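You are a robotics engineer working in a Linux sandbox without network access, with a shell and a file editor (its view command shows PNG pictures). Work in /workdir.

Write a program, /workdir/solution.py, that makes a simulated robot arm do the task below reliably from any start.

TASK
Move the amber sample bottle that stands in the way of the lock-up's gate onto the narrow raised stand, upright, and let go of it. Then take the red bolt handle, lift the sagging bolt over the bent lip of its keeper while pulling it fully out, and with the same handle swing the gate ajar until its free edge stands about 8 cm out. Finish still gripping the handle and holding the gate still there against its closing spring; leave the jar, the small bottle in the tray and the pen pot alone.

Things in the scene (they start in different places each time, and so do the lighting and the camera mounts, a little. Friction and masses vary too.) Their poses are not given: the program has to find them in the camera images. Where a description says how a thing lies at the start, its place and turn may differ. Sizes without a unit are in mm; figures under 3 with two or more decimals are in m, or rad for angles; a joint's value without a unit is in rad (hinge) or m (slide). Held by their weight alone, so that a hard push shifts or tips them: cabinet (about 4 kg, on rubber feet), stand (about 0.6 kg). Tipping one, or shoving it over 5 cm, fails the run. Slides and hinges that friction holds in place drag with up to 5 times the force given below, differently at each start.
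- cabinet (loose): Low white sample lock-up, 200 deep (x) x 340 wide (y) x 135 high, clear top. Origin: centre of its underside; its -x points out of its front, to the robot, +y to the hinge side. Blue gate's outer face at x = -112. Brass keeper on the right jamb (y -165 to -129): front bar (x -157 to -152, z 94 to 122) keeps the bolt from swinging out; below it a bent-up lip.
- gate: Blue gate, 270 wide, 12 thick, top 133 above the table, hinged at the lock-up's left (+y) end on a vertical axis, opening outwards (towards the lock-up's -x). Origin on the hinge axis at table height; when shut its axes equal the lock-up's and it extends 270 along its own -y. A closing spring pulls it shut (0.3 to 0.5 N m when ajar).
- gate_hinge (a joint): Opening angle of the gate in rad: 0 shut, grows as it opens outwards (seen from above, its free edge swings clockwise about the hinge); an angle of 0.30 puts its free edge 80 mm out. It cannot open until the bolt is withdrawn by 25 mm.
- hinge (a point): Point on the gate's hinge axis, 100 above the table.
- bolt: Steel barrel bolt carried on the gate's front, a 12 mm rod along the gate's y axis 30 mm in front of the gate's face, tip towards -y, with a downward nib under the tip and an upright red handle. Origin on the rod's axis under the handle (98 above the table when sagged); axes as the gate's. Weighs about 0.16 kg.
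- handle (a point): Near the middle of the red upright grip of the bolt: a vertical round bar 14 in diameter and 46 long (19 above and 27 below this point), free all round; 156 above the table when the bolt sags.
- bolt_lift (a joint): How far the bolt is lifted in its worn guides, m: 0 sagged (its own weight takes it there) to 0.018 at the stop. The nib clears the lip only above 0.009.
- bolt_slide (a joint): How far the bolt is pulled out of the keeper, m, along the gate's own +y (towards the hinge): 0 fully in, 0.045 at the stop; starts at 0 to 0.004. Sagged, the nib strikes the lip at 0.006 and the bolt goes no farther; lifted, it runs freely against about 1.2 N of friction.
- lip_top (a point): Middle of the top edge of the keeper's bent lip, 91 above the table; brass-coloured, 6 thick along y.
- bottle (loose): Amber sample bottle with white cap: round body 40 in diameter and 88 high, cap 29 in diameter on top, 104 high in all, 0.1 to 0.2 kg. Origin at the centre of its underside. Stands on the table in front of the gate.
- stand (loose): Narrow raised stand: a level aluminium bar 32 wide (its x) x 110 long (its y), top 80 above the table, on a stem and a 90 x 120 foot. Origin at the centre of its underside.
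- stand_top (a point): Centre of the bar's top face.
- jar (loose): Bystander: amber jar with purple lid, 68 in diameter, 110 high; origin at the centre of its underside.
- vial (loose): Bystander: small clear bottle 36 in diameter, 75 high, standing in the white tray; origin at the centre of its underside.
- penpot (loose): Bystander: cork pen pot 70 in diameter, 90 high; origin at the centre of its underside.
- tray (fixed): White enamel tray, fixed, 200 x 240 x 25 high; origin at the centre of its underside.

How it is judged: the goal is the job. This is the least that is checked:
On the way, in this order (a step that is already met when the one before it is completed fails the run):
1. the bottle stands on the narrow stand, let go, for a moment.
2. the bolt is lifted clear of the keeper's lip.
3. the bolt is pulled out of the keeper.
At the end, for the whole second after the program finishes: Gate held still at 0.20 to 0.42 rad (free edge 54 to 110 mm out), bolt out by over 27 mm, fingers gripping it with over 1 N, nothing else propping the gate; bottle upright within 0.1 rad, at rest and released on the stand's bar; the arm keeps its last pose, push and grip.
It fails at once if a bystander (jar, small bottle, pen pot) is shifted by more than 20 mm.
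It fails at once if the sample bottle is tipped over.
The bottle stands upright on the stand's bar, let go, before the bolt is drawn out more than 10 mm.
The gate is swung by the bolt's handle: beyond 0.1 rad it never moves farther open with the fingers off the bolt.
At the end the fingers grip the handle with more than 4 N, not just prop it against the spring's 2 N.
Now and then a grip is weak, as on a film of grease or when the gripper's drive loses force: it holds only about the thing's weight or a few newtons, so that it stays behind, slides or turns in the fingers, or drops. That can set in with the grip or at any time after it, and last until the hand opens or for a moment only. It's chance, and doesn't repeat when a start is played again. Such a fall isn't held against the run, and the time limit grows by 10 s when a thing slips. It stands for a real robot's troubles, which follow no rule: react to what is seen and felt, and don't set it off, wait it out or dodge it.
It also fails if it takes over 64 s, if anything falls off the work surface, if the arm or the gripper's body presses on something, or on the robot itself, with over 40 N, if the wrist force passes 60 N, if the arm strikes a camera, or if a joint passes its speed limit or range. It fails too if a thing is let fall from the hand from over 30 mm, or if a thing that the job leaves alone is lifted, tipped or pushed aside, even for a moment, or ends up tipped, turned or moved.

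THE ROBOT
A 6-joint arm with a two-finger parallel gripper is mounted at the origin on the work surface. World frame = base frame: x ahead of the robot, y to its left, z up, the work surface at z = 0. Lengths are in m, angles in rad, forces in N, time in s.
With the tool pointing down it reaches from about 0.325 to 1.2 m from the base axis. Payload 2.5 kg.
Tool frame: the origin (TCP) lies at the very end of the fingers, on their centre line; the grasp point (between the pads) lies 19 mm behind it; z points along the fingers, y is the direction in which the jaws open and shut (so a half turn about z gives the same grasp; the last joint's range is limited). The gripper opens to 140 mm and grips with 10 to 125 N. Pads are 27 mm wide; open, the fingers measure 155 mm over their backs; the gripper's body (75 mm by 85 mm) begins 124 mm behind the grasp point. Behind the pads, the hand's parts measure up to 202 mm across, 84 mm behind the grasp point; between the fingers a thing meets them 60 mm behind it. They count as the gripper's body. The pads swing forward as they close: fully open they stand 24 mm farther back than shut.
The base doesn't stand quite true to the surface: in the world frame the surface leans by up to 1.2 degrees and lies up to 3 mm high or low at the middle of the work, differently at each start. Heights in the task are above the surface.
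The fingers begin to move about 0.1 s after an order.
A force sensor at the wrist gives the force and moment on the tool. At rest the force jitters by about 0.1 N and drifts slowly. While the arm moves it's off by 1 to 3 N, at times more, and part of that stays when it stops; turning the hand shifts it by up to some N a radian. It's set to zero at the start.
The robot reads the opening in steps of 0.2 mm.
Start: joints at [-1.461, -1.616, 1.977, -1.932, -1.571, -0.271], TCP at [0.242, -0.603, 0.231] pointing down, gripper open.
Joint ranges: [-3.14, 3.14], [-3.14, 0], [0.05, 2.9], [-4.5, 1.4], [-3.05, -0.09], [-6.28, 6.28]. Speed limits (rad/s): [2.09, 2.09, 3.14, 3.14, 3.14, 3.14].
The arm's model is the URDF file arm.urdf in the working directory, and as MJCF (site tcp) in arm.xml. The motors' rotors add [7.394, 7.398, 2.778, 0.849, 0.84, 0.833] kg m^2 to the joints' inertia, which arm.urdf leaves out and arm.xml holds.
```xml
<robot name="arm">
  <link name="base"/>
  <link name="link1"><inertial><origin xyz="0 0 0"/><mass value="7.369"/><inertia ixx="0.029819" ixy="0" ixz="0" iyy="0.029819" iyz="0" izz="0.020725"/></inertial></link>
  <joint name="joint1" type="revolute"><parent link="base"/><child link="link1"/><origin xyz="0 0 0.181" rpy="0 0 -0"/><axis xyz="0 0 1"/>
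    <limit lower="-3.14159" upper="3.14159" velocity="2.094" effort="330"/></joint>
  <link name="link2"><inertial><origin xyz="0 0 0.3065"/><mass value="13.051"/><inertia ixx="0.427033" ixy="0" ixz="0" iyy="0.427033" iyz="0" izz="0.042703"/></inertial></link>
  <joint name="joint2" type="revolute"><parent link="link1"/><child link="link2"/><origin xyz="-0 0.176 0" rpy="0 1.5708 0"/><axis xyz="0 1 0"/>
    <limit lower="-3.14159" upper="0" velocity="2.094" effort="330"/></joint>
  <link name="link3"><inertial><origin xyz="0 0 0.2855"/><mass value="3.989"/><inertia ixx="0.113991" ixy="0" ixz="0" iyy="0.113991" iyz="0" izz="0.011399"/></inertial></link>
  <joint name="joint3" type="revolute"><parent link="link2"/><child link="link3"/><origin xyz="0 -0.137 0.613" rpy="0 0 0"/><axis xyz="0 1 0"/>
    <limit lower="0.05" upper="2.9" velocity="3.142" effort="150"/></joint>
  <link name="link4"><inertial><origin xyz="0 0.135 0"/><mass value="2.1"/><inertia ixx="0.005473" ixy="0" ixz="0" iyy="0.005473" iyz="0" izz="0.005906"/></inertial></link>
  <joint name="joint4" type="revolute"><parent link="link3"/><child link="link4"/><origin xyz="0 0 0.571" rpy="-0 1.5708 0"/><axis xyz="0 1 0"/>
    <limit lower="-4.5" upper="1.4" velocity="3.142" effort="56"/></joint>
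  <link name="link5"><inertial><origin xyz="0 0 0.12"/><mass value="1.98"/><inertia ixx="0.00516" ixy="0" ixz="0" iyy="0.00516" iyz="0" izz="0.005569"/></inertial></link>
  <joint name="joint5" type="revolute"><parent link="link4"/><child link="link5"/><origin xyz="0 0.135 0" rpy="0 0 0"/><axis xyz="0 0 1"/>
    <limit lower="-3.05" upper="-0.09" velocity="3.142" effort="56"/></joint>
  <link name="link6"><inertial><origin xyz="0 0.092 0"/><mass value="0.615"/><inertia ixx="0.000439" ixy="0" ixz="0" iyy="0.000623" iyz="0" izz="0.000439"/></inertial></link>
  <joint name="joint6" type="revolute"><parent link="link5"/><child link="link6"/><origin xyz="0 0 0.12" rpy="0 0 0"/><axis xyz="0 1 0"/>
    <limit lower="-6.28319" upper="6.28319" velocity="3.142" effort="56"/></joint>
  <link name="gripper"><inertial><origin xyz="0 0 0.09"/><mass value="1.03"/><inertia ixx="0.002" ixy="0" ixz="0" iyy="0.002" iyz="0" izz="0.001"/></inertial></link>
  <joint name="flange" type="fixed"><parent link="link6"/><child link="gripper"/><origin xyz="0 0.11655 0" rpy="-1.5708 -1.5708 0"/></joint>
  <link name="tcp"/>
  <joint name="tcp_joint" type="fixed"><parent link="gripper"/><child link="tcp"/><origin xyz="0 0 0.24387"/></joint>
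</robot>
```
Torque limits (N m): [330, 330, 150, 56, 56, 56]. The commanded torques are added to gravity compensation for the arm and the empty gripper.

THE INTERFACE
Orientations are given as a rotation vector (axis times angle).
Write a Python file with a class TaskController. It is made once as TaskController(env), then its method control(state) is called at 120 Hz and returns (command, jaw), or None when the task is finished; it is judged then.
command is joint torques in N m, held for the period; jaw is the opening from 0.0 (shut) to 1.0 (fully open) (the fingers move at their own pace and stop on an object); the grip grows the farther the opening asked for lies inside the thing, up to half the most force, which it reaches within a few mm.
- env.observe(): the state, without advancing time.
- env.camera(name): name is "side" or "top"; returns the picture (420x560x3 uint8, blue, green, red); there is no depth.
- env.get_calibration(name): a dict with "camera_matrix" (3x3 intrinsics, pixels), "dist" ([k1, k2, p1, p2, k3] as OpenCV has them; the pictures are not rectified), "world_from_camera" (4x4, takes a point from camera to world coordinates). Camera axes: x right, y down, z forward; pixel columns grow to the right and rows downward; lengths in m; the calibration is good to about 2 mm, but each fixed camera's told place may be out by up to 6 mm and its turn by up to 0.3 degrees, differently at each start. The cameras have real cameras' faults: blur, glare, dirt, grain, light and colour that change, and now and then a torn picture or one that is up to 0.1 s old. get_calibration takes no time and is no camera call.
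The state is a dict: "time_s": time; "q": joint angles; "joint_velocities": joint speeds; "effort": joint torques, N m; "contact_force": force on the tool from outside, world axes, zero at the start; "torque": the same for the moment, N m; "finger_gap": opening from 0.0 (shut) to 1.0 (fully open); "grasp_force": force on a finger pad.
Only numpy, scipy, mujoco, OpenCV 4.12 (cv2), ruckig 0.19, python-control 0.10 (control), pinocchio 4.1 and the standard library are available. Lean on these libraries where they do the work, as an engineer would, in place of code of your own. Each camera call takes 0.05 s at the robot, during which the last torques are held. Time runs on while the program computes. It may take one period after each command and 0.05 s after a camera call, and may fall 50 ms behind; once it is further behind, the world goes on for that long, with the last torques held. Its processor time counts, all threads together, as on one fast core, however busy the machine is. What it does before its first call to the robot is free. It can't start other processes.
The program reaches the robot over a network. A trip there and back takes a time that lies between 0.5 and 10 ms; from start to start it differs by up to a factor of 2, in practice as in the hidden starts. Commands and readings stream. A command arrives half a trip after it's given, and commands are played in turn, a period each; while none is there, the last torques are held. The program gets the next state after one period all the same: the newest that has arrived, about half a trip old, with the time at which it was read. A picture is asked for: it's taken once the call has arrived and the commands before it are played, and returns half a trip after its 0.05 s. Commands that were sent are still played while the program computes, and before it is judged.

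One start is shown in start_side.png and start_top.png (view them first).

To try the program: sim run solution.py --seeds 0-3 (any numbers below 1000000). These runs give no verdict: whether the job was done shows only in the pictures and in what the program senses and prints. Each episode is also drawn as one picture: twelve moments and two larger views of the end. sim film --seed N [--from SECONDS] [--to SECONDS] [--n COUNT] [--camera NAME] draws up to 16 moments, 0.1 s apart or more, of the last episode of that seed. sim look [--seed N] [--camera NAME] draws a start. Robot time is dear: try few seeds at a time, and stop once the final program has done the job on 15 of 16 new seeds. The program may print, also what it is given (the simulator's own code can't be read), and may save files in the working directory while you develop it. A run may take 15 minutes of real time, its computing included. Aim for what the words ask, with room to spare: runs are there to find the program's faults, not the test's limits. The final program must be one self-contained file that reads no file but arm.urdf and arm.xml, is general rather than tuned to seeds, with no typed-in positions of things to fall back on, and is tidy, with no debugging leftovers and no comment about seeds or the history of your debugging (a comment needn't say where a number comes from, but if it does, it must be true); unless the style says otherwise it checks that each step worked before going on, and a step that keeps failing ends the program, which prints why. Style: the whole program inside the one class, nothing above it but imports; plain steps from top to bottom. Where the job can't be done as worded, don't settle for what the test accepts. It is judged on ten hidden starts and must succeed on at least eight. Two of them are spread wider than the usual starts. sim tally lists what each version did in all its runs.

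View /workdir/start_side.png

View /workdir/start_top.png

```bash
cd /workdir; ls -la; cat arm.xml; sim --help; nproc; python -V
```

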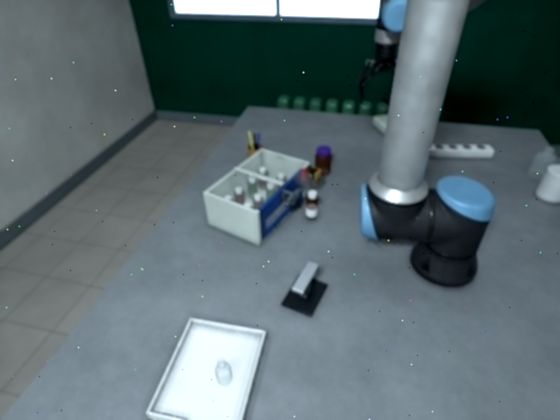

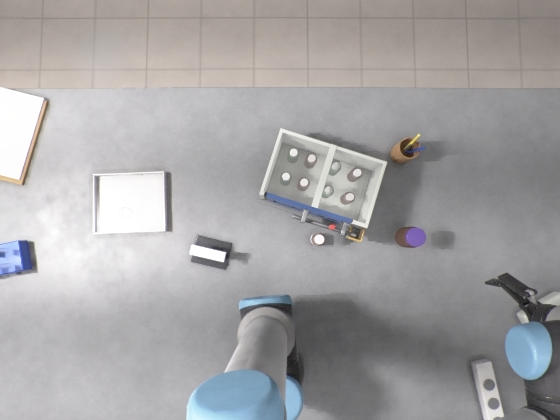

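```text
total 512
drwxr-xr-x  3 agent agent   4096 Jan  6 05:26 .
drwxr-xr-x 23 root  root    4096 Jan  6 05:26 ..
-rw-r--r--  1 agent agent   2862 Jan  1  1970 arm.urdf
-rw-r--r--  1 agent agent   1916 Jan  1  1970 arm.xml
drwxr-xr-x  2 agent agent   4096 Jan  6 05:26 pics
-rw-r--r--  1 agent agent 244767 Jan  1  1970 start_side.png
-rw-r--r--  1 agent agent 254893 Jan  1  1970 start_top.png
<mujoco model="arm">
  <compiler angle="radian" eulerseq="XYZ"/>
  <worldbody>
    <body name="link1" pos="0 0 0.181" euler="0 0 -0">
      <joint name="joint1" axis="0 0 1" range="-3.14159 3.14159" armature="7.39"/>
      <inertial pos="0 0 0" mass="7.369" fullinertia="0.029819 0.029819 0.020725 0 0 0"/>
      <body name="link2" pos="-0 0.176 0" euler="0 1.5708 0">
        <joint name="joint2" axis="0 1 0" range="-3.14159 0" armature="7.4"/>
        <inertial pos="0 0 0.3065" mass="13.051" fullinertia="0.427033 0.427033 0.042703 0 0 0"/>
        <body name="link3" pos="0 -0.137 0.613" euler="0 0 0">
          <joint name="joint3" axis="0 1 0" range="0.05 2.9" armature="2.78"/>
          <inertial pos="0 0 0.2855" mass="3.989" fullinertia="0.113991 0.113991 0.011399 0 0 0"/>
          <body name="link4" pos="0 0 0.571" euler="-0 1.5708 0">
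            <joint name="joint4" axis="0 1 0" range="-4.5 1.4" armature="0.849"/>
            <inertial pos="0 0.135 0" mass="2.1" fullinertia="0.005473 0.005473 0.005906 0 0 0"/>
            <body name="link5" pos="0 0.135 0" euler="0 0 0">
              <joint name="joint5" axis="0 0 1" range="-3.05 -0.09" armature="0.84"/>
              <inertial pos="0 0 0.12" mass="1.98" fullinertia="0.00516 0.00516 0.005569 0 0 0"/>
              <body name="link6" pos="0 0 0.12" euler="0 0 0">
                <joint name="joint6" axis="0 1 0" range="-6.28319 6.28319" armature="0.833"/>
                <inertial pos="0 0.092 0" mass="0.615" fullinertia="0.000439 0.000623 0.000439 0 0 0"/>
                <body name="gripper" pos="0 0.11655 0" euler="-1.5708 -1.5708 0">
                  <inertial pos="0 0 0.090" mass="1.03" diaginertia="0.002 0.002 0.001"/>
                  <site name="tcp" pos="0 0 0.24387"/>
                </body>
              </body>
            </body>
          </body>
        </body>
      </body>
    </body>
  </worldbody>
</mujoco>usage: sim [-h] {run,look,film,tally} ...

positional arguments:
  {run,look,film,tally}

options:
  -h, --help            show this help message and exit
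4
Python 3.13.15
```

```bash
cd /workdir; for c in run look film tally; do sim $c --help; done; ls pics; sim tally; python -c "
import cv2
for n,(x,y) in (('top',(180,110)),('side',(190,120))):
    im=cv2.imread(f'start_{n}.png')[y:y+200,x:x+260]
    cv2.imwrite(f'/tmp/{n}.png',cv2.resize(im,None,fx=5,fy=5,interpolation=cv2.INTER_CUBIC))
"; pip list 2>/dev/null
```

View /tmp/top.png

View /tmp/side.png

```text
usage: sim run [-h] [--seeds SEEDS] [--film] program

positional arguments:
  program

options:
  -h, --help     show this help message and exit
  --seeds SEEDS
  --film
usage: sim look [-h] [--seed SEED] [--camera CAMERA]

options:
  -h, --help       show this help message and exit
  --seed SEED
  --camera CAMERA
usage: sim film [-h] [--seed SEED] [--from START] [--to STOP] [--n N]
                [--camera CAMERA]

options:
  -h, --help       show this help message and exit
  --seed SEED
  --from START
  --to STOP
  --n N
  --camera CAMERA
usage: sim tally [-h] [program]

positional arguments:
  program

options:
  -h, --help  show this help message and exit
no runs yet
```

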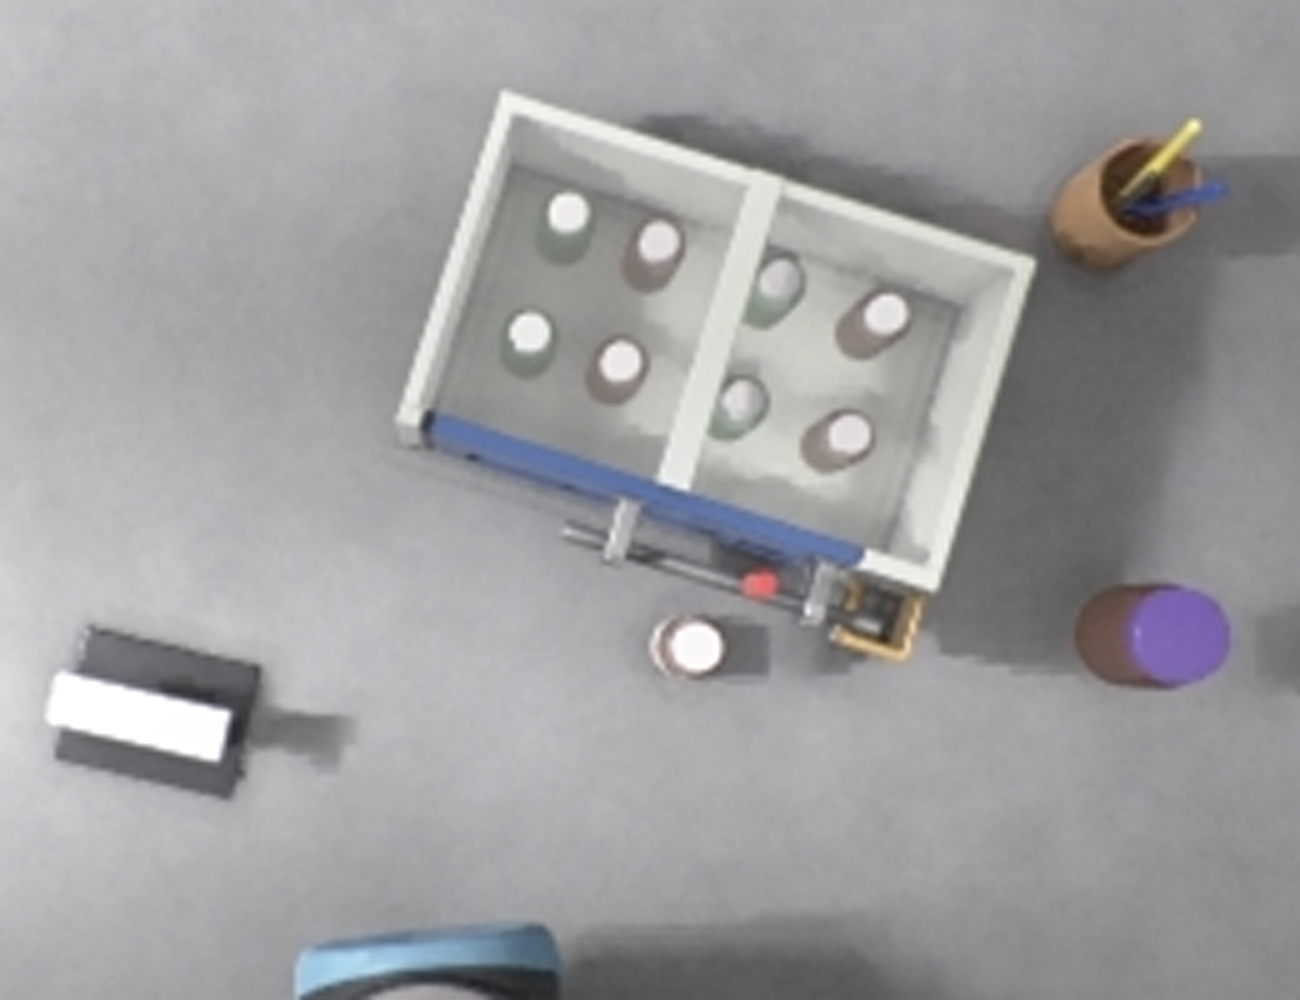

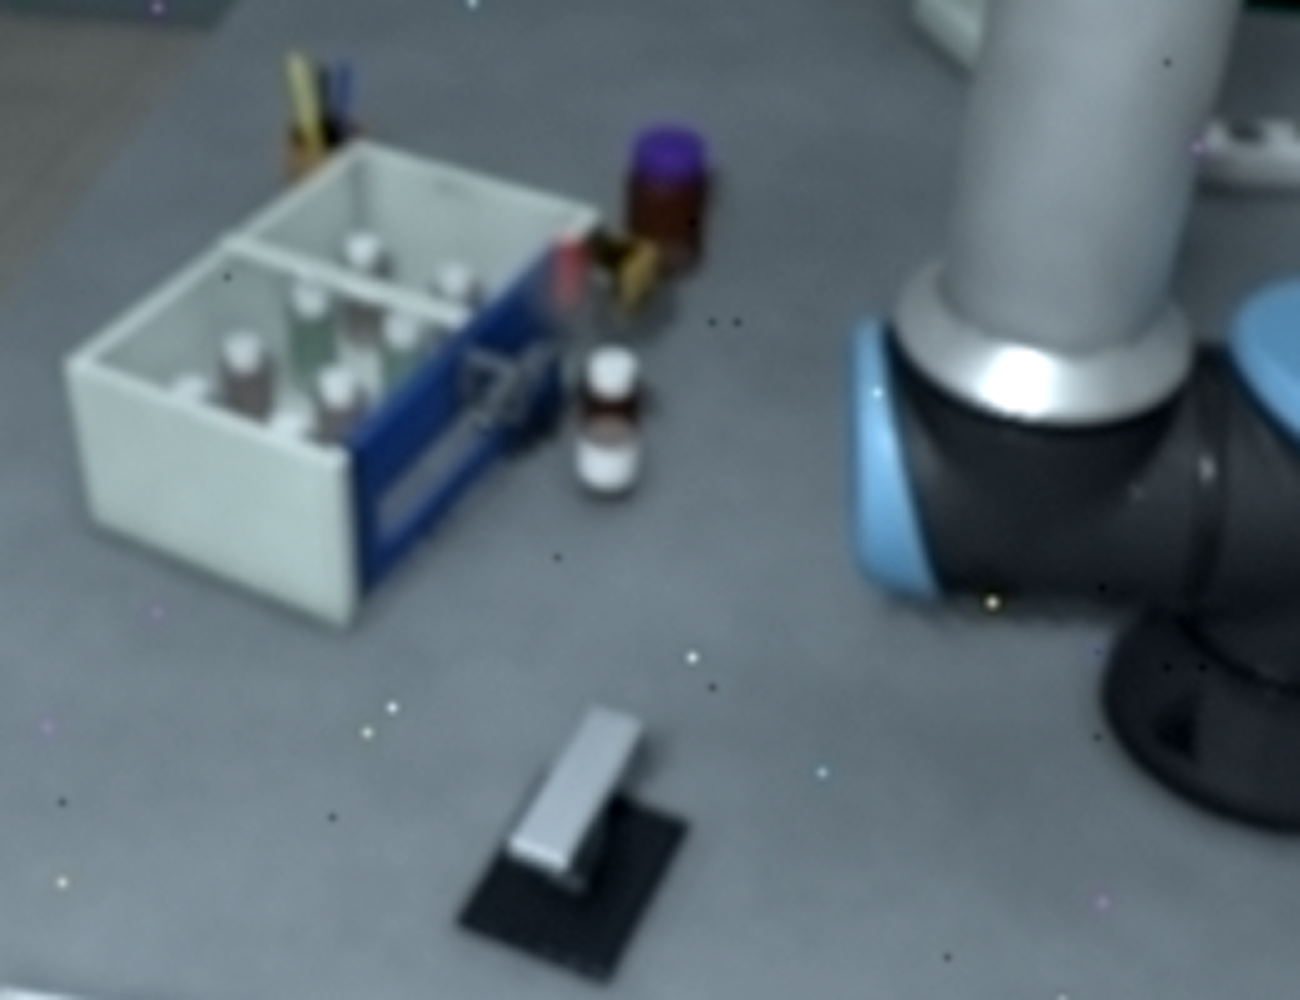

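```bash
cd /workdir; time sim look --seed 1; sim look --seed 1 --camera top; ls -la pics
```

```text
picture: /workdir/pics/look_1.png
picture: /workdir/pics/look_2.png
total 480
drwxr-xr-x 2 agent agent   4096 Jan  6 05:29 .
drwxr-xr-x 3 agent agent   4096 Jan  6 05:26 ..
-rw-r--r-- 1 agent agent 240455 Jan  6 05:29 look_1.png
-rw-r--r-- 1 agent agent 240753 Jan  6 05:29 look_2.png

real	0m1.984s
user	0m0.022s
sys	0m0.005s
```

```bash
cd /workdir; mkdir -p dev/looks; for s in $(seq 0 23); do for c in top side; do p=$(sim look --seed $s --camera $c | awk '{print $2}'); mv $p dev/looks/${c}_$s.png; done; done; python -c "
import cv2,numpy as np
for c in ('top','side'):
    ims=[cv2.imread(f'dev/looks/{c}_{s}.png') for s in range(12)]
    print(ims[0].shape)
    cv2.imwrite(f'/tmp/{c}.png',np.vstack([np.hstack(ims[i*3:i*3+3]) for i in range(4)]))
"
```

View /tmp/top.png

View /tmp/side.png

```text
(420, 560, 3)
(420, 560, 3)
```

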